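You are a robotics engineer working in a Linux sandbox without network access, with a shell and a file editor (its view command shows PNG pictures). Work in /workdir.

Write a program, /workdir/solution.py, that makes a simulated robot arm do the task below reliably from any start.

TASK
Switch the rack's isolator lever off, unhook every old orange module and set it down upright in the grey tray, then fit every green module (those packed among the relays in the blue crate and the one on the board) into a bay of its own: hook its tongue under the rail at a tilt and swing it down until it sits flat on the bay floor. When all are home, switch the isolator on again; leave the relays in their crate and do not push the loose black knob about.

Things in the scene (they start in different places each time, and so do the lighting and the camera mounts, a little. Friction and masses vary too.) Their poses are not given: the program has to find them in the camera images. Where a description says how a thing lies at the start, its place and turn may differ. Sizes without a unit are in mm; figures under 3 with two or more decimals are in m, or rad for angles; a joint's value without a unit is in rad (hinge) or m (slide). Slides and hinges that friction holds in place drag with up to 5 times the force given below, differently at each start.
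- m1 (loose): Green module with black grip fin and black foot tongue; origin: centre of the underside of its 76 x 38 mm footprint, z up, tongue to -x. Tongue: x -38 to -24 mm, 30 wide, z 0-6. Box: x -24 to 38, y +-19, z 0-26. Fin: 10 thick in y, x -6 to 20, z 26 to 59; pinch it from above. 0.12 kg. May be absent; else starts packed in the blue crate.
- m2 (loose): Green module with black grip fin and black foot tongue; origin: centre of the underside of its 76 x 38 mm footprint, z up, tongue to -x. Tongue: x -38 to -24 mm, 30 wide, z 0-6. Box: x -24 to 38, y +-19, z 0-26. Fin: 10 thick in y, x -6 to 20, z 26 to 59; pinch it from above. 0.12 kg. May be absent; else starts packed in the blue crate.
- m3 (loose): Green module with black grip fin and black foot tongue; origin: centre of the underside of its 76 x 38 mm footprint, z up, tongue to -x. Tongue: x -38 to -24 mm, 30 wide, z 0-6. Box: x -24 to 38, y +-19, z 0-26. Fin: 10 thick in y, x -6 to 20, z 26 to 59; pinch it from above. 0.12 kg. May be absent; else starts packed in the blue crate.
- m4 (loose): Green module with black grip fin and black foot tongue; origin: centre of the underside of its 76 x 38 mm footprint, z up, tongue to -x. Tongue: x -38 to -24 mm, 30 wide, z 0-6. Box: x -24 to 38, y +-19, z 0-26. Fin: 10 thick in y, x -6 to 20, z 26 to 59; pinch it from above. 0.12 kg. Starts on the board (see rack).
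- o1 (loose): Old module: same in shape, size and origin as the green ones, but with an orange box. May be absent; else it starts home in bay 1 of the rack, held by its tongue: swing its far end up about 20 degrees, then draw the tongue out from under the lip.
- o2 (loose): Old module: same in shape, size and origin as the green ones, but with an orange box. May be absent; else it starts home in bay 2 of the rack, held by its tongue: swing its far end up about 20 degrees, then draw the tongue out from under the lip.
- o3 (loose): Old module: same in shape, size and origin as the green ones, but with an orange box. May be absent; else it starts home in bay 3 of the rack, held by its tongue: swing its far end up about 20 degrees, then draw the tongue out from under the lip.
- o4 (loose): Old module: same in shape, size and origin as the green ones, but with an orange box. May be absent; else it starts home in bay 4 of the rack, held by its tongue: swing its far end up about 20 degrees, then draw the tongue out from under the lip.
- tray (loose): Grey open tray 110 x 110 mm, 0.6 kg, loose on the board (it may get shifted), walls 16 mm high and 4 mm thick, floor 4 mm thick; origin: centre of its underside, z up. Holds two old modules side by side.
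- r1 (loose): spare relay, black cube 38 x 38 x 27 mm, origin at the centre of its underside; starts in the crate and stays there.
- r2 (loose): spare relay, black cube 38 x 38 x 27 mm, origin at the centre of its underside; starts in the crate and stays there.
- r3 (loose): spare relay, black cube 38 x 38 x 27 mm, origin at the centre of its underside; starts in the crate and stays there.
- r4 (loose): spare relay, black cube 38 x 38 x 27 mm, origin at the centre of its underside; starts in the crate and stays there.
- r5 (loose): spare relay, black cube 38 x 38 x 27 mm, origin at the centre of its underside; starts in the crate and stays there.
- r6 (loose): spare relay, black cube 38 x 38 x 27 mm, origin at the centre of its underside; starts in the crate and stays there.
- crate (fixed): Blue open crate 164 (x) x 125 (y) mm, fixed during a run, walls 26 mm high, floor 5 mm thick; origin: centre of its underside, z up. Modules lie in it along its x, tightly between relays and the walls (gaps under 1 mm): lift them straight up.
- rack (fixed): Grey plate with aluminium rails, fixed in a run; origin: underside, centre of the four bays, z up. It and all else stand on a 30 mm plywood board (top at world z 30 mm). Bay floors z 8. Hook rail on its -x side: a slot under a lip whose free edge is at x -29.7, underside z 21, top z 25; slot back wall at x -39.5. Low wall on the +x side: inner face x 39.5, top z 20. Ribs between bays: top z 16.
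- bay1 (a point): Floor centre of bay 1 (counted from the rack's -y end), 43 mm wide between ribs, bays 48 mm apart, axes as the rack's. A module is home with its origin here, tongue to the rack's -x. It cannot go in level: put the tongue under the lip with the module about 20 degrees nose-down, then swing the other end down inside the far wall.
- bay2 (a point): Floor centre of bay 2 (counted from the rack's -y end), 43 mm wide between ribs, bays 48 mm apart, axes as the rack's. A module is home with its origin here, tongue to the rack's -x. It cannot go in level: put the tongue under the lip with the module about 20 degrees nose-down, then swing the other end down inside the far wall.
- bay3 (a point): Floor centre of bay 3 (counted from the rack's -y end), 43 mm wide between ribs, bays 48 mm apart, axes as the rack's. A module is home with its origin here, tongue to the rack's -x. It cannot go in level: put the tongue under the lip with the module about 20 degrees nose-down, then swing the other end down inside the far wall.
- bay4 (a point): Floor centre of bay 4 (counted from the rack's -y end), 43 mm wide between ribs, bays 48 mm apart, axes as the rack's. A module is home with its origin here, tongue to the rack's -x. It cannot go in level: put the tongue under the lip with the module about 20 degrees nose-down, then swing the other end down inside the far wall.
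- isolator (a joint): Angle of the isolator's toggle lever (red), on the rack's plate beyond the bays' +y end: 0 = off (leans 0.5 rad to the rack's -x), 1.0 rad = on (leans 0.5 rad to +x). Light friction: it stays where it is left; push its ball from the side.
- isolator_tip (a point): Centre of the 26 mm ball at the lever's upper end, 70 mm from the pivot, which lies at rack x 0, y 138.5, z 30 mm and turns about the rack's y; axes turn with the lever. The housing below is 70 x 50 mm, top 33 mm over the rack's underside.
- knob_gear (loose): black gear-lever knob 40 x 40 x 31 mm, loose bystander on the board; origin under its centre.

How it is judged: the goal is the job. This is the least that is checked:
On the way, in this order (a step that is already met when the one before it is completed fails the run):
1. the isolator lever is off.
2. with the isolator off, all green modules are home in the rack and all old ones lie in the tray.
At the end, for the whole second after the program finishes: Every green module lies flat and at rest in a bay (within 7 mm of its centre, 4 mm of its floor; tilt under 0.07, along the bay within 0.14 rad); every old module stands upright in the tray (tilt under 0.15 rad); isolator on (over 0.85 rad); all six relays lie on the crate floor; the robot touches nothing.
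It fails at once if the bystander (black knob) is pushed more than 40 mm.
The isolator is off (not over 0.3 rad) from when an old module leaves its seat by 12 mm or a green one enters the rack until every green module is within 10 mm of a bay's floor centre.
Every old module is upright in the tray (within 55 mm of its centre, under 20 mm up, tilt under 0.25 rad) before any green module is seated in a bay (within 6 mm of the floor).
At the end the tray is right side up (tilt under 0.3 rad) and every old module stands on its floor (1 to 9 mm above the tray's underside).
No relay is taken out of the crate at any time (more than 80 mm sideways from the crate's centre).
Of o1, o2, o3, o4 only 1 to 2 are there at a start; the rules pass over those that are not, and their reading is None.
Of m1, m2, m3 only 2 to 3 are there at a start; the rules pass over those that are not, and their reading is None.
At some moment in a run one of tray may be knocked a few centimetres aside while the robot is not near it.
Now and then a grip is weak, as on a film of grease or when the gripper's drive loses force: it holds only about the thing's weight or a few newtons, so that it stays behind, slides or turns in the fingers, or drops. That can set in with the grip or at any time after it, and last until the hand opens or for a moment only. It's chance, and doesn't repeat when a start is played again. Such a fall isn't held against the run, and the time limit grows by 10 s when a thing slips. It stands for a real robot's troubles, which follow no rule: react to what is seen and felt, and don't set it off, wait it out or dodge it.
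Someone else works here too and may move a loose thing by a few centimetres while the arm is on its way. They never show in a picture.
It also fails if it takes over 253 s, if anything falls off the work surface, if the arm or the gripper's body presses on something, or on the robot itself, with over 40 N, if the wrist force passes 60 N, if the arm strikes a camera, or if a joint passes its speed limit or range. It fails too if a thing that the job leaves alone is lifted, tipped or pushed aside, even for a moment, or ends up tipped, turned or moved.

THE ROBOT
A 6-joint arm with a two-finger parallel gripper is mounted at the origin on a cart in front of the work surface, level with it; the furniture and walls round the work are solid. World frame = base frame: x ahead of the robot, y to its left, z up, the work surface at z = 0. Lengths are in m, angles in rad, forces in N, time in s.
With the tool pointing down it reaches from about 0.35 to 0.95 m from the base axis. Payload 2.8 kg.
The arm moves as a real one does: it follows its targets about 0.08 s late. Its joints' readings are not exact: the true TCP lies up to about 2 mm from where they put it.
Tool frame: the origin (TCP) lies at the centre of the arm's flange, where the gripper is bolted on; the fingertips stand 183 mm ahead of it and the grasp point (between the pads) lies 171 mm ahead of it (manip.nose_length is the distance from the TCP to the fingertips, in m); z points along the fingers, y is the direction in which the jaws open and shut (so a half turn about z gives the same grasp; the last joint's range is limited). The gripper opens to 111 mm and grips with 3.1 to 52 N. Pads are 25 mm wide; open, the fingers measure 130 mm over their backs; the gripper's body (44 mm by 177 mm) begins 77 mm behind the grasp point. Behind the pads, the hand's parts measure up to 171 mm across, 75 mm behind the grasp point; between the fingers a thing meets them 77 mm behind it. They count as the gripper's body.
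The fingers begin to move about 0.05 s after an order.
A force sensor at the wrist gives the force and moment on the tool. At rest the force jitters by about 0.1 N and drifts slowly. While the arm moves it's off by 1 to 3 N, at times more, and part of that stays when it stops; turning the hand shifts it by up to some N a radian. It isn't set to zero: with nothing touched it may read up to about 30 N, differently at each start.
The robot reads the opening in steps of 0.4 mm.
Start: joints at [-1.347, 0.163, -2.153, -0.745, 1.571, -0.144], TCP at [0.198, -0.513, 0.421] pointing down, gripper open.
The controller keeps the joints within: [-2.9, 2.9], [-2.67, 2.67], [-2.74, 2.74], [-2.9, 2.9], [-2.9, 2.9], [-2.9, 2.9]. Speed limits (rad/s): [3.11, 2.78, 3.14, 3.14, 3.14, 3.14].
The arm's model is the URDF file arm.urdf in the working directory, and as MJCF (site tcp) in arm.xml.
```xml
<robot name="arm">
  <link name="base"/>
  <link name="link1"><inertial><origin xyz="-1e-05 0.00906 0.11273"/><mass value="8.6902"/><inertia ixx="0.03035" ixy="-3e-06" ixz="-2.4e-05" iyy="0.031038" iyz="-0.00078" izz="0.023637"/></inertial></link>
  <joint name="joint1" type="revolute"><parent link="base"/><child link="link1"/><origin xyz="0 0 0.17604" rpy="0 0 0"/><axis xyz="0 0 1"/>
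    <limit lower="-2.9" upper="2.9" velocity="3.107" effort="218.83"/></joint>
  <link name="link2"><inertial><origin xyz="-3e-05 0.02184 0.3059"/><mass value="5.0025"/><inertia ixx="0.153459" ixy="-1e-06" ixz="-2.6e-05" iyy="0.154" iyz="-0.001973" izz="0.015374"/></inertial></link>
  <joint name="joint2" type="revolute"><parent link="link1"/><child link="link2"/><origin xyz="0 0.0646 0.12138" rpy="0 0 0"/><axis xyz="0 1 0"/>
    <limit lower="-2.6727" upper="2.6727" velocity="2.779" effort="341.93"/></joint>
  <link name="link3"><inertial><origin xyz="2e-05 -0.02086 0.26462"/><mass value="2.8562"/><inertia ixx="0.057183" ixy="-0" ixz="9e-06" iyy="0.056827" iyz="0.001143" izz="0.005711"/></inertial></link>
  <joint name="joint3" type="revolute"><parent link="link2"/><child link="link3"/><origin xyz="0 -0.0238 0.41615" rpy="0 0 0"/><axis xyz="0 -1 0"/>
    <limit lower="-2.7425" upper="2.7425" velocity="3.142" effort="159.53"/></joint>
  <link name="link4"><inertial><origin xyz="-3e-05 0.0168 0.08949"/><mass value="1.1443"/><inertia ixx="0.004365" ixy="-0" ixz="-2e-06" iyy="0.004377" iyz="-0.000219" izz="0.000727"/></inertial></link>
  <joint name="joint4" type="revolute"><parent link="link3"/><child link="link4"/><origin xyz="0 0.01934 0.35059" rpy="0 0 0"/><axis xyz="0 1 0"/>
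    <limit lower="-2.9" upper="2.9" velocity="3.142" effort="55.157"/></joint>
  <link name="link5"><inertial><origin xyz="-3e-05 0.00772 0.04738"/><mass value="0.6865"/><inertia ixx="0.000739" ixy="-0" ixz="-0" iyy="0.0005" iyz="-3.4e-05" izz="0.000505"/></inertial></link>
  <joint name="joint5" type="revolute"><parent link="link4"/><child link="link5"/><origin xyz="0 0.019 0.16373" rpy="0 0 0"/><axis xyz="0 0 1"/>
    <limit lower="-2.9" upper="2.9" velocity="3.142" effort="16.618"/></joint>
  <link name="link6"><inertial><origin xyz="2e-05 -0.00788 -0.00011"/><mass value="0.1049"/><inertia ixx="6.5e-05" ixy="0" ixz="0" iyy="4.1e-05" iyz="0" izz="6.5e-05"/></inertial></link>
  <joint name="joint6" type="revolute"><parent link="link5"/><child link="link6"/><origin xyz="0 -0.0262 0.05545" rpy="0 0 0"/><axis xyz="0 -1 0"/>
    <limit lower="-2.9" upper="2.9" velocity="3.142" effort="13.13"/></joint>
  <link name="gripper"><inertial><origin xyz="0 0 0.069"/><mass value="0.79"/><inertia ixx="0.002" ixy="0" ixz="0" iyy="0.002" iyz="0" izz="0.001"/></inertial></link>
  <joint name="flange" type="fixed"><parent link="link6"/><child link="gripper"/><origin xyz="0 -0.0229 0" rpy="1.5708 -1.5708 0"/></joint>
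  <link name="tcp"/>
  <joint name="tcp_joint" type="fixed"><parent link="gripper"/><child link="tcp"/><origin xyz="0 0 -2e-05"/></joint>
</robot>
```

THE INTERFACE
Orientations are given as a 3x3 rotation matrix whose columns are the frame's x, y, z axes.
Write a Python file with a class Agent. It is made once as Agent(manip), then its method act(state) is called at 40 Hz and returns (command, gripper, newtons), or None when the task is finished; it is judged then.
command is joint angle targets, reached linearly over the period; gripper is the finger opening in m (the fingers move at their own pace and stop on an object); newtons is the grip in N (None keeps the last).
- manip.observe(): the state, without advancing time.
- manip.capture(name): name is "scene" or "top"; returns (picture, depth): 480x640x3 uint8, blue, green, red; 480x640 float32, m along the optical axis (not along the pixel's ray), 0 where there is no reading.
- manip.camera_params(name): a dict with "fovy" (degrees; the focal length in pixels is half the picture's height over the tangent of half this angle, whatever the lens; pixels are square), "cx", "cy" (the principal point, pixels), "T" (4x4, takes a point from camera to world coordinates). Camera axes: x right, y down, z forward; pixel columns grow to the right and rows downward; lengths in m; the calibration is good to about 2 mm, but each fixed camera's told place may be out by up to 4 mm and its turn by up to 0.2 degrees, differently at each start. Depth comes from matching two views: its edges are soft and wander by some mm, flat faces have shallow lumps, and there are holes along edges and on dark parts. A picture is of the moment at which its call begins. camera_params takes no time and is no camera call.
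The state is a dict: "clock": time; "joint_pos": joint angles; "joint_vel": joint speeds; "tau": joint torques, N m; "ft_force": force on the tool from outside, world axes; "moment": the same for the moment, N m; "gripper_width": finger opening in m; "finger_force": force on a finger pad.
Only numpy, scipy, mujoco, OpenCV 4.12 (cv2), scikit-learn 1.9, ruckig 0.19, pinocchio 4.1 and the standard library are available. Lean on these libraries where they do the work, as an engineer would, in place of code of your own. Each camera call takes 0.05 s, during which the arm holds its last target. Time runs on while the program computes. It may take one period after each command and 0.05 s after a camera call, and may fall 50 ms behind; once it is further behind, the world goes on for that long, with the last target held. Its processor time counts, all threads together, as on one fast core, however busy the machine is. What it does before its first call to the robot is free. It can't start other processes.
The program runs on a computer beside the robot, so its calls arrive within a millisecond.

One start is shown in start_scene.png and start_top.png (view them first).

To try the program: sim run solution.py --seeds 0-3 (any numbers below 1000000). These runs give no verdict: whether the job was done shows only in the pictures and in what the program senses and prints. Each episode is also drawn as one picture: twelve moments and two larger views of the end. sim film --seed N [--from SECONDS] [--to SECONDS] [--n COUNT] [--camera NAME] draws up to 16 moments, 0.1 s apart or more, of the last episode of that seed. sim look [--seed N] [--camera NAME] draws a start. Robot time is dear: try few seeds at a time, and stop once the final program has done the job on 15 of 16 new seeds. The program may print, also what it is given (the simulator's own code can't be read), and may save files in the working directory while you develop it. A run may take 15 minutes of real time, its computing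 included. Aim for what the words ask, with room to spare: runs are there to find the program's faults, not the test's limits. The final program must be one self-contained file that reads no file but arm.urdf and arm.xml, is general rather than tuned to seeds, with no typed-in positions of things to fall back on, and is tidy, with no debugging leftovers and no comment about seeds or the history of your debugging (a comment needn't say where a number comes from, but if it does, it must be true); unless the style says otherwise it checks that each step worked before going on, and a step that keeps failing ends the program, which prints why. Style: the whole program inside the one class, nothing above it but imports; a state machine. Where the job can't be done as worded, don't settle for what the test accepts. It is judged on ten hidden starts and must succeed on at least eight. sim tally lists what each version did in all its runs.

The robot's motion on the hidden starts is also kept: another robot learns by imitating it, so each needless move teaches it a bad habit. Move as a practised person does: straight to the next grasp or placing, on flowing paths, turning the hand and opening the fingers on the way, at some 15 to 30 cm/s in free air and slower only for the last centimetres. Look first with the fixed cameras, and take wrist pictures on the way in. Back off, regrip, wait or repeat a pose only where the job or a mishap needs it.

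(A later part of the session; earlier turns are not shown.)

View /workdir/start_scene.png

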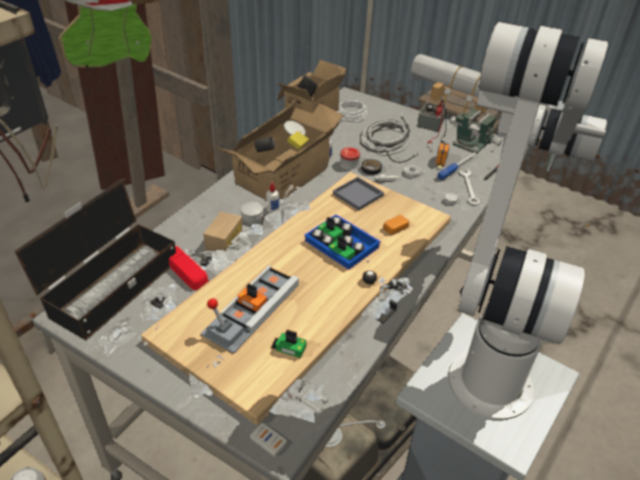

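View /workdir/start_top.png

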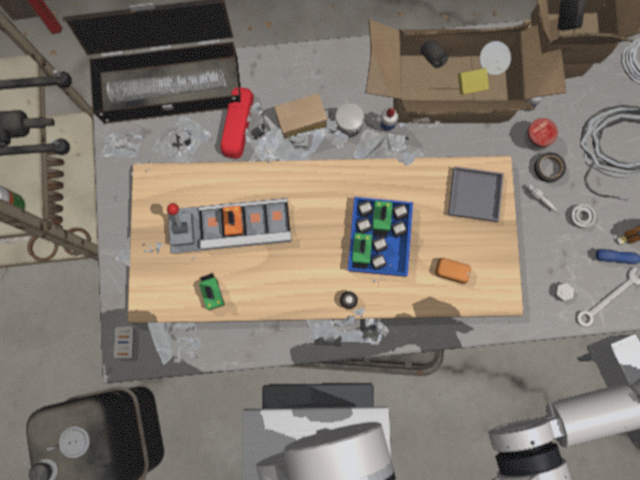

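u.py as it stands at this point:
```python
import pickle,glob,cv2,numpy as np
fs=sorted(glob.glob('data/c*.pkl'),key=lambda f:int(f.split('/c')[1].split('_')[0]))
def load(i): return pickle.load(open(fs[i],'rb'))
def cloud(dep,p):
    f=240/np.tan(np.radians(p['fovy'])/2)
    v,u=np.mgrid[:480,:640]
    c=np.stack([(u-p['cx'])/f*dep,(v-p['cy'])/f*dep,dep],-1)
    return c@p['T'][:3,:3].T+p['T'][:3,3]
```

```bash
cd /workdir; cat > vis.py <<'E'
import itertools
from types import SimpleNamespace

import cv2
import mujoco
import numpy as np
from ruckig import InputParameter, Ruckig, Trajectory
from scipy.spatial.transform import Rotation


class Agent:
    """Swaps the rack's modules: a state machine whose states are generators.

    A state yields once per control period and returns the name of the next state.
    Poses are 4x4 matrices in the cameras' common frame; lengths are in m.
    """

    # Shapes, as (low corner, high corner) in each thing's own frame.
    BOX = np.array([[-24, -19, 0], [38, 19, 26]]) / 1000
    FIN = np.array([[-6, -5, 26], [20, 5, 59]]) / 1000
    TONGUE = np.array([[-38, -15, 0], [-24, 15, 6]]) / 1000
    TRAY = np.array([[-55, -55, 0], [55, 55, 16]]) / 1000
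    RAIL = np.array([[-47.5, -98.5, 24.9], [-29.7, 98.5, 25]]) / 1000
    FAR_WALL = np.array([[39.5, -98.5, 8], [45.5, 98.5, 20]]) / 1000
    PAD = np.array([[0, -10, 0], [20, 10, 0.3]]) / 1000  # copper square, in a bay's frame
    FINGER = np.array([[-14, 0, -12], [14, 11, 77]]) / 1000
    BAY_Y = (-0.072, -0.024, 0.024, 0.072)
    BOARD_Z, BAY_FLOOR, CRATE_FLOOR, TRAY_FLOOR = 0.030, 0.008, 0.005, 0.004
    PIVOT, LEVER_LENGTH, BALL_RADIUS = np.array([0, 0.1385, 0.030]), 0.070, 0.013

    # Weights on blue, green and red that are higher inside a part than around it.
    CHANNEL = {"green": (-0.25, 1, -0.75), "orange": (-0.25, -0.65, 0.7), "dark": (-0.15, -0.25, -0.2),
               "bright": (0.4, 0.15, 0.05), "grey": (0.8, 0, -0.8), "copper": (-0.4, -0.4, 0.8)}

    # ------------------------------------------------------------------ geometry

    @staticmethod
    def frame(position=(0, 0, 0), yaw=0.0, pitch=0.0, roll=0.0):
        pose = np.eye(4)
        pose[:3, :3] = Rotation.from_euler("ZYX", (yaw, pitch, roll)).as_matrix()
        pose[:3, 3] = position
        return pose

    @staticmethod
    def apply(pose, points):
        return np.asarray(points) @ pose[:3, :3].T + pose[:3, 3]

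    @staticmethod
    def yaw(pose):
        return np.arctan2(pose[1, 0], pose[0, 0])

    @staticmethod
    def wrap(angle, period=2 * np.pi):
        return (angle + period / 2) % period - period / 2

    @staticmethod
    def corners(box):
        return np.array(list(itertools.product(*box.T)))

    def bay(self, index):
        return self.rack @ self.frame((0, self.BAY_Y[index], self.BAY_FLOOR))

    def ball(self, angle):
        """Centre of the lever's ball in the rack's frame."""
        return self.PIVOT + self.LEVER_LENGTH * np.array([np.sin(angle - 0.5), 0, np.cos(angle - 0.5)])

    # ------------------------------------------------------------------ pictures

    def look(self, name):
        picture, depth = self.manip.capture(name)
        return SimpleNamespace(camera=self.cameras[name], image=picture.astype(np.float32), depth=depth)

    @staticmethod
    def project(view, points):
        camera = view.camera
        local = (np.asarray(points) - camera.pose[:3, 3]) @ camera.pose[:3, :3]
        return local[..., :2] / local[..., 2:] * camera.focal + camera.centre

    @staticmethod
    def unproject(view, pixels, z=None):
        """World points of the pixels: on the level z, or else at their measured depth."""
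        camera, pixels = view.camera, np.asarray(pixels)
        flat = (pixels - camera.centre) / camera.focal
        rays = np.concatenate([flat, np.ones_like(flat[..., :1])], -1) @ camera.pose[:3, :3].T
        reach = view.depth[pixels[..., 1], pixels[..., 0]] if z is None else (z - camera.pose[2, 3]) / rays[..., 2]
        return camera.pose[:3, 3] + rays * reach[..., None]

    @staticmethod
    def likeness(image, colour):
        """How much each pixel looks like the colour, from 0 to 1."""
        b, g, r = cv2.split(image)
        high = np.maximum(np.maximum(b, g), r)
        if colour == "green":
            value = ((g - np.maximum(r, b)) / (g + 20) - 0.08) / 0.10
        elif colour == "orange":
            value = np.minimum(((r - b) / (r + 20) - 0.46) / 0.08, ((g - b) / (r + 20) - 0.05) / 0.06)
        elif colour == "red":
            value = ((r - np.maximum(g, b)) / (r + 20) - 0.4) / 0.1
        elif colour == "blue":
            value = ((b - np.maximum(g, r)) / (b + 20) - 0.15) / 0.1
        elif colour == "wood":
            value = ((r - b) / (r + 20) - 0.12) / 0.08
        elif colour == "grey":
            value = (0.24 - (high - np.minimum(np.minimum(b, g), r)) / (high + 20)) / 0.1
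        else:
            value = (110 - high) / 30
        return np.clip(value, 0, 1)

    def window(self, view, point, radius):
        """The part of a picture round a point: its pixels, those the arm leaves free, and its corner."""
        camera = view.camera
        distance = (point - camera.pose[:3, 3]) @ camera.pose[:3, 2]
        half = int(radius * camera.focal / distance)
        u, v = np.clip(self.project(view, point).astype(int), 0, (639, 479))
        crop = np.s_[max(v - half, 0):v + half + 1, max(u - half, 0):u + half + 1]
        corner = np.array([crop[1].start, crop[0].start])
        rows, columns = view.depth[crop].shape
        pixels = np.stack(np.meshgrid(np.arange(columns), np.arange(rows)), -1) + corner
        above = (self.unproject(view, pixels)[..., 2] > point[2] + 0.085) & (view.depth[crop] > 0)
        free = cv2.dilate(above.astype(np.uint8), np.ones((7, 7), np.uint8)) == 0
        return SimpleNamespace(image=view.image[crop], free=free, corner=corner)

    def silhouette(self, view, pose, parts, corner, shape):
        """Label picture of the parts, numbered from 1; they touch the first part, which decides their order."""
        eye = self.apply(np.linalg.inv(pose), view.camera.pose[:3, 3])
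        main = parts[0][0]
        in_front = [np.any((box[0] >= main[1]) & (eye > main[1]) | (box[1] <= main[0]) & (eye < main[0])) - 0.5
                    for box, _ in parts[1:]]
        labels = np.zeros(shape, np.uint8)
        for index in np.argsort([0] + in_front):
            outline = self.project(view, self.apply(pose, self.corners(parts[index][0]))) - corner
            cv2.fillConvexPoly(labels, cv2.convexHull((outline * 16).astype(np.int32)), int(index) + 1, shift=4)
        return labels

    def match(self, view, parts, poses, reach):
        """Slides each pose's silhouette over the picture.

        Returns the scores (pose, row, column), near 1 for a full match, and the pixel
        at which the first pose's origin falls for row 0 and column 0.
        """
        centre = self.apply(poses[0], parts[0][0].mean(0))
        size = np.linalg.norm(np.ptp(np.concatenate([box for box, _ in parts]), axis=0)) / 2 + 0.01
        small, area = self.window(view, centre, size), self.window(view, centre, size + reach)
        colour = self.likeness(area.image, parts[0][1])
        dark = self.likeness(area.image, "dark") * (1 - colour)
        colour, dark = (2 * colour - 1) * area.free, (2 * dark - 1) * area.free
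        scores = []
        for pose in poses:
            labels = self.silhouette(view, pose, parts, small.corner, small.free.shape)
            rim = cv2.dilate((labels == 1).astype(np.uint8), np.ones((7, 7), np.uint8)) > 0
            weight = np.where(labels == 1, 1, -self.RIM_WEIGHT[parts[0][1]] * rim).astype(np.float32)
            score = cv2.matchTemplate(colour, weight, cv2.TM_CCORR)
            if len(parts) > 1:
                score += 0.5 * cv2.matchTemplate(dark, (labels > 1).astype(np.float32), cv2.TM_CCORR)
            scores.append(score / (np.abs(weight).sum() + 0.5 * (labels > 1).sum()))
        return np.array(scores), self.project(view, centre) + area.corner - small.corner

    RIM_WEIGHT = {"green": 0.4, "orange": 0.4, "grey": 2.0}

    def turned(self, pose, box, turn):
        """The pose, turned about the middle of the box by a world rotation matrix."""
        result = pose.copy()
        result[:3, :3] = turn @ pose[:3, :3]
        result[:3, 3] += self.apply(pose, box.mean(0)) - self.apply(result, box.mean(0))
        return result

    def search_level(self, view, parts, pose, reach, yaws):
        """Best pose on the same level as the given one, and its score."""
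        poses = [self.turned(pose, parts[0][0], self.frame(yaw=yaw)[:3, :3]) for yaw in yaws]
        scores, origin = self.match(view, parts, poses, reach)
        index, row, column = np.unravel_index(scores.argmax(), scores.shape)
        centre = self.apply(pose, parts[0][0].mean(0))
        poses[index][:3, 3] += self.unproject(view, origin + (column, row), centre[2]) - centre
        return poses[index], scores.max()

    def outline(self, view, pose, parts, blockers, lowest):
        """Visible points on the parts' edges: place in the thing's frame, normal in the picture, channel."""
        eye = view.camera.pose[:3, 3]
        local_eye = self.apply(np.linalg.inv(pose), eye)
        points, tangents, insides, channels = [], [], [], []
        for box, colour in parts:
            for along, sides in itertools.product(range(3), itertools.product((0, 1), repeat=2)):
                across = [(along + 1) % 3, (along + 2) % 3]
                signs = 2 * np.array(sides) - 1
                facing = signs * (local_eye[across] - box[sides, across]) > 0
                rise = signs * pose[2, across]
                count = int((box[1, along] - box[0, along]) / 0.004)
                if count == 0 or not facing.any():
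                    continue
                if not facing.all():
                    face, channel = facing.argmax(), self.CHANNEL[colour]
                elif colour in ("green", "orange") and abs(rise[0] - rise[1]) > 0.6:
                    face, channel = rise.argmax(), (0, 0.5, 0.5)  # a crease: the upper face is brighter
                else:
                    continue
                edge = np.zeros((count, 3))
                edge[:, across] = box[sides, across]
                edge[:, along] = np.linspace(box[0, along], box[1, along], count + 2)[1:-1]
                points.append(edge)
                tangents += [np.eye(3)[along]] * count
                insides += [-signs[1 - face] * np.eye(3)[across[1 - face]]] * count
                channels += [channel] * count
        points = np.concatenate(points)
        world = self.apply(pose, points)
        pixels, ahead, inside = (self.project(view, self.apply(pose, points + 0.001 * np.array(step)))
                                 for step in (0, tangents, insides))
        normals = (ahead - pixels)[:, ::-1] * (1, -1)
        normals *= (np.sign(np.sum(normals * (inside - pixels), 1)) / np.linalg.norm(normals, axis=1))[:, None]
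        keep = world[:, 2] > lowest
        for place, box in [(pose, box + [[1e-4], [-1e-4]]) for box, _ in parts] + list(blockers):
            inverse = np.linalg.inv(place)
            start = self.apply(inverse, world)
            crossings = (box[:, None] - start) / (self.apply(inverse, eye) - start + 1e-12)
            keep &= np.maximum(crossings.min(0).max(1), 0) > crossings.max(0).min(1)
        area = self.window(view, world.mean(0), np.ptp(world, axis=0).max() * 0.8)
        column, row = np.clip((pixels - area.corner).astype(int), 0, np.array(area.free.shape[::-1]) - 1).T
        keep &= area.free[row, column]
        return points[keep], normals[keep], np.array(channels)[keep]

    def refine(self, views, things, pose, freedom, blockers=(), lowest=0.0, pivot=None):
        """Fits the outlines of rigidly joined things to the edges in the pictures.

        things are (offset from the pose, parts); each row of freedom is a small motion
        (shift and turn about the pivot, in world axes) one standard deviation long.
        Returns the pose and the share of the outline that lies on an edge.
        """
        pivot = self.apply(pose, self.BOX.mean(0)) if pivot is None else pivot
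        outlines = []
        for view, (offset, parts) in itertools.product(views, things):
            points, normals, channels = self.outline(view, pose @ offset, parts, blockers, lowest)
            if len(points):
                outlines.append((view, self.apply(offset, points), normals, channels))
        if not outlines:
            return pose, 0.0
        total = np.zeros(len(freedom))
        for span in (3.0, 2.0, 1.2, 0.8, 0.6):
            rows, misses, weights = [], [], []
            for view, points, normals, channels in outlines:
                world = self.apply(pose, points)
                pixels = self.project(view, world)
                miss, contrast = self.nearest_edge(view, pixels, normals, channels, span)
                motions = freedom[:, None, :3] + np.cross(freedom[:, None, 3:], world - pivot)
                rows.append(np.sum((self.project(view, world + 0.01 * motions) - pixels) * normals, -1).T / 0.01)
                misses.append(miss)
                weights.append(np.clip(contrast / 8 - 0.4, 0, 1) / (1 + (2 * miss / span) ** 2))
            rows, misses, weights = (np.concatenate(part) for part in (rows, misses, weights))
            step = np.linalg.solve(rows.T * weights @ rows + np.eye(len(freedom)), rows.T * weights @ misses - total)
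            total += step
            motion = np.eye(4)
            motion[:3, :3] = Rotation.from_rotvec(step @ freedom[:, 3:]).as_matrix()
            motion[:3, 3] = pivot - motion[:3, :3] @ pivot + step @ freedom[:, :3]
            pose = motion @ pose
        self.dbg = (outlines, misses, weights)
        return pose, np.mean(weights > 0.15)

    @staticmethod
    def nearest_edge(view, pixels, normals, channels, span):
        """Distance in pixels along each normal to where the channel rises most, and how steeply it rises."""
        steps = np.arange(-6, 6.1, 0.5)
        spots = (pixels[:, None] + steps[:, None] * normals[:, None]).astype(np.float32)
        profile = np.sum(cv2.remap(view.image, spots, None, cv2.INTER_LINEAR) * channels[:, None], -1)
        slope = (profile[:, 3:] - profile[:, :-3]) / 1.5
        places = (steps[3:] + steps[:-3]) / 2
        peaks = (slope[:, 1:-1] >= slope[:, :-2]) & (slope[:, 1:-1] > slope[:, 2:])
        best = np.argmax(peaks * slope[:, 1:-1] * np.exp(-(places[1:-1] / (span + 0.5)) ** 2 / 2), 1)
        index = np.arange(len(best))
        before, top, after = (slope[index, best + shift] for shift in range(3))
        miss = places[best + 1] + 0.25 * (after - before) / np.maximum(2 * top - before - after, 1e-6)
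        return np.clip(miss, -6, 6), top * peaks[index, best]

    # ------------------------------------------------------------------ finding things

    def shape(self, colour):
        return [(self.BOX, colour), (self.FIN, "dark"), (self.TONGUE, "dark")]

    def rack_shape(self, empty):
        pads = [(self.PAD + (0, self.BAY_Y[index], self.BAY_FLOOR), "copper") for index in empty]
        return [(self.RAIL, "bright"), (self.FAR_WALL, "bright")] + pads

    def solids(self, modules):
        return [(module.pose, box) for module in modules for box in (self.BOX, self.FIN)]

    def blobs(self, view, colour, least, most=np.inf):
        """Pixels of each patch of a colour, largest first."""
        mask = (self.likeness(view.image, colour) > 0.5).astype(np.uint8)
        _, labels, stats, _ = cv2.connectedComponentsWithStats(mask, connectivity=4)
        for label in 1 + np.argsort(-stats[1:, 4]):
            left, top, width, height, area = stats[label]
            if least <= area <= most:
                yield np.argwhere(labels[top:top + height, left:left + width] == label)[:, ::-1] + (left, top)

    def footprint(self, view, colour, low, high):
        """Convex outline of the largest patch of a colour between two heights."""
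        for pixels in self.blobs(view, colour, 200):
            height = self.unproject(view, pixels[::3])[:, 2]
            level = (low < height) & (height < high)
            if level.mean() > 0.6:
                points = self.unproject(view, pixels[::3][level], np.median(height[level]))
                return cv2.convexHull(points[:, :2].astype(np.float32))
        return None

    @staticmethod
    def inside(hull, point):
        """Distance of a point from an outline, positive inside."""
        return cv2.pointPolygonTest(hull, (float(point[0]), float(point[1])), True)

    def find_rack(self, view):
        """Rough pose of the rack: from the raised red ball, where the bright rail and the dark ribs fit best."""
        rail = [(-0.039, y, 0.025) for y in np.linspace(-0.092, 0.092, 24)]
        ribs = [(x, y, 0.016) for x in np.linspace(-0.02, 0.03, 5) for y in np.linspace(-0.096, 0.096, 5)]
        turns = Rotation.from_euler("z", np.radians(np.arange(0, 360, 1.5))[:, None]).as_matrix()
        best, best_score = None, 50
        for pixels in self.blobs(view, "red", 50, 250):
            height = self.BOARD_Z + self.ball(1)[2]
            ball = self.unproject(view, pixels.mean(0), height)
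            if self.inside(self.board, ball) < -0.04:
                continue
            for angle in (1, 0.5, 0):
                points = ball + (np.array(rail + ribs) - self.ball(angle)) @ turns.transpose(0, 2, 1)
                blue = cv2.remap(view.image, self.project(view, points).astype(np.float32), None,
                                 cv2.INTER_LINEAR)[..., 0]
                score = blue[:, :len(rail)].mean(1) - blue[:, len(rail):].mean(1)
                if score.max() > best_score:
                    turn, best_score = turns[score.argmax()], score.max()
                    best = self.frame((*(ball - turn @ self.ball(angle))[:2], self.BOARD_Z), self.yaw(turn))
        return best

    LEVEL = np.diag([0.01, 0.01, 0, 0, 0, 0.2])[[0, 1, 5]]

    def fit_module(self, views, module, pose, freedom, blockers=()):
        """Refines the pose of a resting module by its upper edges, which nothing low can hide."""
        others = self.solids([other for other in self.modules if other is not module])
        return self.refine(views, [(np.eye(4), self.shape(module.colour))], pose, freedom, others + list(blockers),
                           lowest=self.apply(pose, self.corners(self.BOX))[:, 2].min() + 0.018)

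    def find_tray(self, view, guess, reach):
        """Pose of the tray within reach of a guess, or None."""
        parts = [(self.TRAY, "grey")]
        pose, score = self.search_level(view, parts, guess, reach, np.radians(np.arange(-45, 45, 7.5)))
        pose, share = self.refine([view], [(np.eye(4), parts)], pose, self.LEVEL, self.solids(self.modules))
        self.tq=(score,share)
        return pose if score > 0.3 and share > 0.5 else None

    def survey(self):
        top, scene = self.look("top"), self.look("scene")
        self.board = self.footprint(top, "wood", self.BOARD_Z - 0.012, self.BOARD_Z + 0.012)
        self.crate = self.footprint(top, "blue", self.BOARD_Z - 0.005, self.BOARD_Z + 0.04)
        self.rack = self.find_rack(top)
        self.modules = []
        empty = []
        for index in range(4):
            score = self.match(top, self.shape("orange"), [self.bay(index)], 0.006)[0].max()
            print('bay',round(score,2),end=' ')
            if score > 0.4:
                self.modules.append(SimpleNamespace(colour="orange", pose=self.bay(index), bay=index))
            else:
                empty.append(index)
        rack = [(np.eye(4), self.rack_shape(empty))]
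        for _ in range(2):
            self.rack, share = self.refine([top], rack, self.rack, self.LEVEL, self.solids(self.modules))
        print('rack',share)
        for module in self.modules:
            module.pose = self.fit_module([top], module, self.bay(module.bay), self.LEVEL)[0]
        for pixels in self.blobs(top, "green", 120):
            spot = self.unproject(top, pixels.mean(0), self.BOARD_Z + 0.028)
            if self.inside(self.board, spot) < 0:
                continue
            level = self.BOARD_Z + self.CRATE_FLOOR * (self.inside(self.crate, spot) > 0)
            axis = np.linalg.eigh(np.cov(self.unproject(top, pixels, spot[2])[:, :2].T))[1][:, 1]
            guess = self.frame((*spot[:2], level), np.arctan2(axis[1], axis[0]))
            pose, score = self.search_level(top, self.shape("green"), guess, 0.015,
                                            [end + turn for end in (0, np.pi) for turn in (-0.12, 0, 0.12)])
            module = SimpleNamespace(colour="green", pose=pose)
            module.pose, share = self.fit_module([top], module, pose, self.LEVEL)
            print('green',round(score,2),round(share,2),round(self.yaw(module.pose),3))
            self.modules.append(module)
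        for pixels in self.blobs(top, "grey", 1000, 4000):
            pass
        return top,scene,empty
E
cat > t.py <<'E'
from u import *
from vis import *
import time,sys
class M:
    def __init__(s,d): s.d=d
    def capture(s,n): return s.d[n][0]
    def camera_params(s,n): return s.d[n+'_p']
def draw(a,view,things,z=4,blockers=()):
    im=cv2.resize(view.image.astype(np.uint8),None,fx=z,fy=z,interpolation=cv2.INTER_CUBIC)
    for pose,parts in things:
        p,n,c=a.outline(view,pose,parts,blockers,0)
        for u in (a.project(view,a.apply(pose,p))+.5)*z: cv2.circle(im,tuple(u.astype(int)),1,(255,0,255),-1)
    return im
if __name__=='__main__':
  res={};ims=[]
  for i in range(14):
    d=load(i); a=Agent(); a.manip=M(d)
    a.cameras={n:SimpleNamespace(pose=d[n+'_p']['T'].copy(),focal=240/np.tan(np.radians(d[n+'_p']['fovy'])/2),centre=np.array([d[n+'_p']['cx'],d[n+'_p']['cy']])) for n in('top','scene')}
    t=time.time(); top,scene,empty=a.survey(); print('t',time.time()-t, a.rack[:2,3].round(3))
    for m in a.modules:
        if m.colour=='orange':
            r=np.linalg.inv(a.bay(m.bay))@m.pose; print('  old rel',(r[:2,3]*1e3).round(1),round(a.yaw(r),3))
    r=a.rack
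    for _ in range(2): r,sh=a.refine([scene],[(np.eye(4),a.rack_shape(empty))],r,a.LEVEL,a.solids(a.modules))
    print('  scene-top rack',((r-a.rack)[:2,3]*1e3).round(1),round(a.yaw(r)-a.yaw(a.rack),4),round(sh,2))
    for m in a.modules:
        p=m.pose.copy(); p[:3,3]+=(r-a.rack)[:3,3]
        p,sh=a.fit_module([scene],m,p,a.LEVEL); print('     ',m.colour,m.pose[:2,3].round(2),((p-m.pose)[:2,3]*1e3).round(1),round(a.wrap(a.yaw(p)-a.yaw(m.pose)),3),round(sh,2))
    for v,pose,nm in((top,a.rack,'top'),(scene,r,'scene')):
        pts,nr,ch=a.outline(v,pose,a.rack_shape(empty),a.solids(a.modules),0)
        miss,con=a.nearest_edge(v,a.project(v,a.apply(pose,pts)),nr,ch,1.)
        for p,n,mi,c in zip(pts,nr,miss,con):
            q=p*1e3; 
            if q[2]<8.5 and -1<q[0]<21:
                y=(q[1]+96)%48-24; k=('pad',round(q[0]) if abs(abs(y)-10)>.01 else 'y%d'%round(y))
            elif abs(abs(q[1])-98.5)<.01: k=('end',int(np.sign(q[0])),round(q[1]))
            else: k=('x',round(q[0],1),round(q[2]))
            res.setdefault((nm,)+k,[]).append((mi,c))
    if i in(0,4,11): ims.append(draw(a,top,[(a.rack,a.rack_shape(empty))]+[(m.pose,a.shape(m.colour)) for m in a.modules])[640:1320,500:1900])
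  for k in sorted(res,key=str): print(k,len(res[k]),np.median(res[k],0).round(2),np.std(res[k],0).round(2))
  cv2.imwrite('o.png',np.vstack(ims))
E
python t.py
```

View /workdir/o.png

```text
bay -0.48 bay 0.56 bay -0.47 bay -0.47 rack 0.7170542635658915
green 0.56 0.74 3.056
green 0.6 0.6 1.301
green 0.61 0.95 -0.059
t 0.08843493461608887 [0.545 0.163]
  old rel [-0.8  1.1] -0.011
  scene-top rack [ 3.8 -0.9] -0.0011 0.72
      orange [0.55 0.14] [ 2.7 -0.2] 0.01 0.8
      green [ 0.48 -0.14] [3.1 1. ] -0.038 0.83
      green [0.4  0.16] [4.  1.8] 0.087 0.71
      green [ 0.55 -0.1 ] [2.2 0.4] -0.003 0.75
bay -0.49 bay -0.48 bay 0.51 bay -0.45 rack 0.7665369649805448
green 0.6 0.69 -0.112
green 0.57 0.81 0.081
green 0.52 0.77 -3.062
green 0.61 0.82 0.076
t 0.07914996147155762 [0.589 0.134]
  old rel [-1.  -0.3] 0.019
  scene-top rack [-10.5   0.8] -0.0007 0.83
      orange [0.59 0.16] [-11.6   2.2] -0.065 0.95
      green [0.44 0.21] [-11.    2.1] -0.072 0.69
      green [ 0.46 -0.07] [-11.3   3.1] -0.017 0.8
      green [ 0.48 -0.15] [-11.2   2.2] -0.046 0.79
      green [ 0.54 -0.1 ] [-12.1   2.4] -0.027 0.76
bay -0.5 bay -0.49 bay 0.53 bay -0.42 rack 0.7054263565891473
green 0.6 0.73 2.937
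green 0.67 0.81 0.983
green 0.65 0.77 -0.191
t 0.06331324577331543 [0.581 0.028]
  old rel [-0.9 -0.1] 0.03
  scene-top rack [-7.3  8.4] 0.0002 0.67
      orange [0.58 0.05] [-8.2  9.7] -0.066 0.8
      green [ 0.43 -0.19] [-7.3 10. ] -0.07 0.66
      green [0.41 0.19] [-8.4  8.1] 0.008 0.49
      green [ 0.5  -0.17] [-8.3 10.7] -0.017 0.67
bay 0.48 bay -0.49 bay -0.49 bay -0.49 rack 0.736
green 0.6 0.77 0.292
green 0.56 1.0 2.993
green 0.58 0.96 -0.139
green 0.55 1.0 3.008
t 0.07377290725708008 [0.61  0.107]
  old rel [-0.5 -0.1] 0.016
  scene-top rack [5.1 1.1] -0.0031 0.76
      orange [0.61 0.04] [3.8 2.7] -0.03 0.8
      green [0.47 0.16] [3.1 2.3] -0.082 0.71
      green [ 0.53 -0.14] [ 4.6 -0. ] -0.059 0.79
      green [ 0.59 -0.11] [ 3.2 -0. ] 0.007 0.83
      green [ 0.54 -0.06] [4.4 0.1] -0.035 0.79
bay 0.45 bay 0.43 bay -0.5 bay -0.49 rack 0.8427947598253275
green 0.63 0.71 -0.299
green 0.58 0.96 -0.138
green 0.54 0.92 -0.144
t 0.060181379318237305 [0.58  0.197]
  old rel [-1.2  0.5] 0.014
  old rel [-1.1 -0. ] 0.019
  scene-top rack [4.3 0.6] -0.0022 0.72
      orange [0.57 0.13] [4.4 1.6] -0.043 0.91
      orange [0.58 0.17] [3.9 1.4] -0.046 0.93
      green [0.42 0.1 ] [4.7 0.8] -0.087 0.82
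      green [ 0.46 -0.06] [ 5.1 -0.8] -0.019 0.86
      green [ 0.45 -0.13] [ 5.7 -1.4] -0.04 0.92
bay -0.5 bay 0.46 bay -0.5 bay -0.49 rack 0.8023255813953488
green 0.65 0.58 2.707
green 0.58 0.9 2.938
green 0.58 0.86 2.918
green 0.61 0.95 -0.205
t 0.06939291954040527 [0.588 0.11 ]
  old rel [-0.9  0.5] 0.004
  scene-top rack [6.7 0.5] 0.0031 0.6
      orange [0.58 0.09] [5.1 1.8] -0.034 0.83
      green [0.46 0.  ] [3.3 1.1] -0.111 0.79
      green [ 0.47 -0.2 ] [ 6.7 -0.7] -0.055 0.77
      green [ 0.48 -0.12] [7.5 0. ] 0.026 0.75
      green [ 0.54 -0.17] [ 5.5 -0.4] 0.013 0.76
bay -0.11 bay -0.51 bay -0.03 bay -0.46 rack 0.6736111111111112
green 0.58 0.98 3.044
green 0.55 0.96 3.055
green 0.57 0.95 -0.08
green 0.64 0.76 -0.391
t 0.06983089447021484 [0.499 0.222]
  scene-top rack [ 4.4 -0.7] -0.0004 0.49
      green [ 0.53 -0.2 ] [3.6 0. ] -0.042 0.92
      green [ 0.53 -0.13] [4.2 1. ] -0.001 0.82
      green [ 0.59 -0.17] [ 3.2 -0.3] 0.005 0.86
      green [ 0.53 -0.03] [3.8 1.8] -0.114 0.86
bay 0.48 bay 0.46 bay -0.51 bay -0.5 rack 0.7739130434782608
green 0.61 0.77 -1.236
green 0.54 0.94 -3.015
green 0.51 0.96 0.107
t 0.06322312355041504 [0.6   0.138]
  old rel [-0.9 -0.3] 0.021
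  old rel [-0.9 -0.3] 0.012
  scene-top rack [-5.9  1.1] -0.0139 0.74
      orange [0.59 0.07] [-7.4  3.8] -0.037 0.89
      orange [0.6  0.11] [-7.6  2.7] -0.034 0.83
      green [0.43 0.06] [-6.2  3.3] 0.053 0.74
      green [ 0.55 -0.2 ] [-7.5  2.8] -0.029 0.87
      green [ 0.53 -0.12] [-7.7  3. ] 0.008 0.8
bay 0.44 bay -0.48 bay -0.49 bay -0.49 rack 0.7653846153846153
green 0.61 0.57 -2.968
green 0.55 0.95 3.069
green 0.55 0.98 3.055
green 0.58 0.95 -0.074
t 0.06880593299865723 [0.46  0.172]
  old rel [-0.7 -0.9] 0.017
  scene-top rack [ 7.8 -1.8] -0.0028 0.58
      orange [0.47 0.1 ] [6.1 0.5] -0.019 0.84
      green [ 0.53 -0.01] [ 6.2 -0.5] 0.049 0.86
      green [ 0.54 -0.23] [ 7.9 -3.3] -0.066 0.84
      green [ 0.54 -0.16] [ 8.5 -1.5] 0.017 0.79
      green [ 0.61 -0.2 ] [ 7.6 -3.2] 0.011 0.87
bay -0.49 bay 0.09 bay 0.22 bay -0.48 rack 0.5659722222222222
green 0.62 0.87 -0.908
green 0.58 0.89 -3.001
green 0.58 0.96 -3.004
t 0.059807777404785156 [0.612 0.159]
  scene-top rack [-7.4  2.6] -0.0021 0.47
      green [0.47 0.12] [-8.7  3.6] 0.062 0.86
      green [ 0.48 -0.03] [-8.7  3.9] 0.011 0.76
      green [ 0.5 -0.1] [-7.6  3.5] -0.001 0.71
bay -0.5 bay 0.44 bay -0.51 bay 0.4 rack 0.8410852713178295
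green 0.57 0.86 0.125
green 0.51 0.64 0.118
green 0.55 0.67 -0.431
t 0.060584068298339844 [0.493 0.192]
  old rel [-0.6  0.2] 0.01
  scene-top rack [-0.3 -0.9] 0.0007 0.69
      orange [0.49 0.17] [-1.3  0.9] -0.03 0.89
      green [ 0.53 -0.16] [-1.2  0.2] -0.007 0.78
      green [ 0.45 -0.13] [-1.7  1.2] 0.003 0.82
      green [0.53 0.01] [-0.4  1.9] -0.114 0.66
bay -0.44 bay -0.43 bay 0.46 bay -0.35 rack 0.8599221789883269
green 0.63 0.64 -2.078
green 0.58 0.75 2.968
green 0.56 0.81 3.023
t 0.06123471260070801 [0.574 0.193]
  old rel [-1.1  0.4] 0.007
  scene-top rack [2.  0.9] 0.0029 0.79
      orange [0.58 0.22] [1.2 1.7] -0.067 0.75
      green [0.4  0.22] [1. 2.] 0.034 0.55
      green [ 0.45 -0.08] [1.7 1.3] -0.06 0.73
      green [ 0.46 -0.  ] [1.7 1.9] -0.055 0.77
bay -0.48 bay -0.49 bay 0.45 bay 0.41 rack 0.8122270742358079
green 0.56 0.75 2.734
green 0.56 0.9 2.96
green 0.56 0.94 2.975
green 0.6 0.94 -0.175
t 0.06690359115600586 [0.588 0.132]
  old rel [-1.1  0.3] 0.01
  old rel [-1.3  0.4] 0.011
  scene-top rack [ 0.7 -5.5] 0.016 0.73
      orange [0.59 0.16] [-0.1 -4. ] -0.026 0.88
      orange [0.6 0.2] [-0.4 -4.8] -0.034 0.78
      green [0.4  0.22] [-1.1 -4.2] -0.058 0.7
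      green [ 0.51 -0.17] [ 0.5 -5.2] -0.02 0.88
      green [ 0.52 -0.09] [ 1.3 -5.4] -0.014 0.8
      green [ 0.58 -0.14] [ 0.6 -5.5] 0.007 0.88
bay -0.51 bay -0.49 bay -0.5 bay 0.37 rack 0.6875
green 0.59 0.89 -0.2
green 0.59 0.77 0.967
green 0.56 0.93 -0.205
t 0.05713319778442383 [0.585 0.181]
  scene-top rack [-2.7 -2.6] 0.0055 0.7
      green [ 0.47 -0.08] [-3.4 -1.6] -0.053 0.8
      green [0.46 0.17] [-3.2 -1.9] -0.01 0.58
      green [ 0.49 -0.01] [-4.  -2.1] -0.035 0.84
('scene', 'end', -1, -98) 56 [0.03 9.96] [0.27 3.04]
('scene', 'end', -1, 98) 56 [-0.68 28.62] [0.36 6.02]
('scene', 'end', 1, -98) 41 [ 1.59 10.54] [1.56 5.36]
('scene', 'end', 1, 98) 56 [0.14 6.98] [2.74 5.41]
('scene', 'pad', 'y-10') 210 [-0.08 28.9 ] [0.53 7.7 ]
('scene', 'pad', 'y10') 195 [2.000e-02 2.833e+01] [0.87 6.86]
('scene', 'pad', 0) 187 [ 0.4  28.36] [1.17 7.37]
('scene', 'pad', 20) 183 [-0.55 28.37] [1.14 9.86]
('scene', 'x', np.float64(-29.7), 25) 664 [ 0.03 22.34] [ 0.21 10.09]
('scene', 'x', np.float64(-47.5), 25) 686 [-0.54 26.24] [0.24 5.28]
('scene', 'x', np.float64(39.5), 8) 507 [ 2.08 24.23] [1.12 8.62]
('scene', 'x', np.float64(45.5), 20) 578 [-0.26  7.84] [2.03 4.54]
('top', 'end', -1, -98) 56 [ 0.11 19.75] [0.29 6.57]
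('top', 'end', -1, 98) 56 [ 0.   15.01] [0.25 4.03]
('top', 'end', 1, -98) 56 [ 0.75 11.27] [0.53 3.97]
('top', 'end', 1, 98) 56 [ 0.93 15.27] [0.8  3.68]
('top', 'pad', 'y-10') 210 [-0.03 25.33] [0.95 3.87]
('top', 'pad', 'y10') 210 [-1.000e-02  2.458e+01] [1.6  6.03]
('top', 'pad', 0) 187 [ 0.76 23.46] [1.26 8.4 ]
('top', 'pad', 20) 187 [-0.82 23.34] [0.95 8.01]
('top', 'x', np.float64(-29.7), 25) 686 [ 0.02 19.53] [0.29 7.88]
('top', 'x', np.float64(-47.5), 25) 686 [-0.26 23.63] [0.17 2.51]
('top', 'x', np.float64(39.5), 8) 543 [ 1.03 21.2 ] [0.36 4.48]
('top', 'x', np.float64(45.5), 20) 686 [ 0.05 10.9 ] [0.36 3.91]
```

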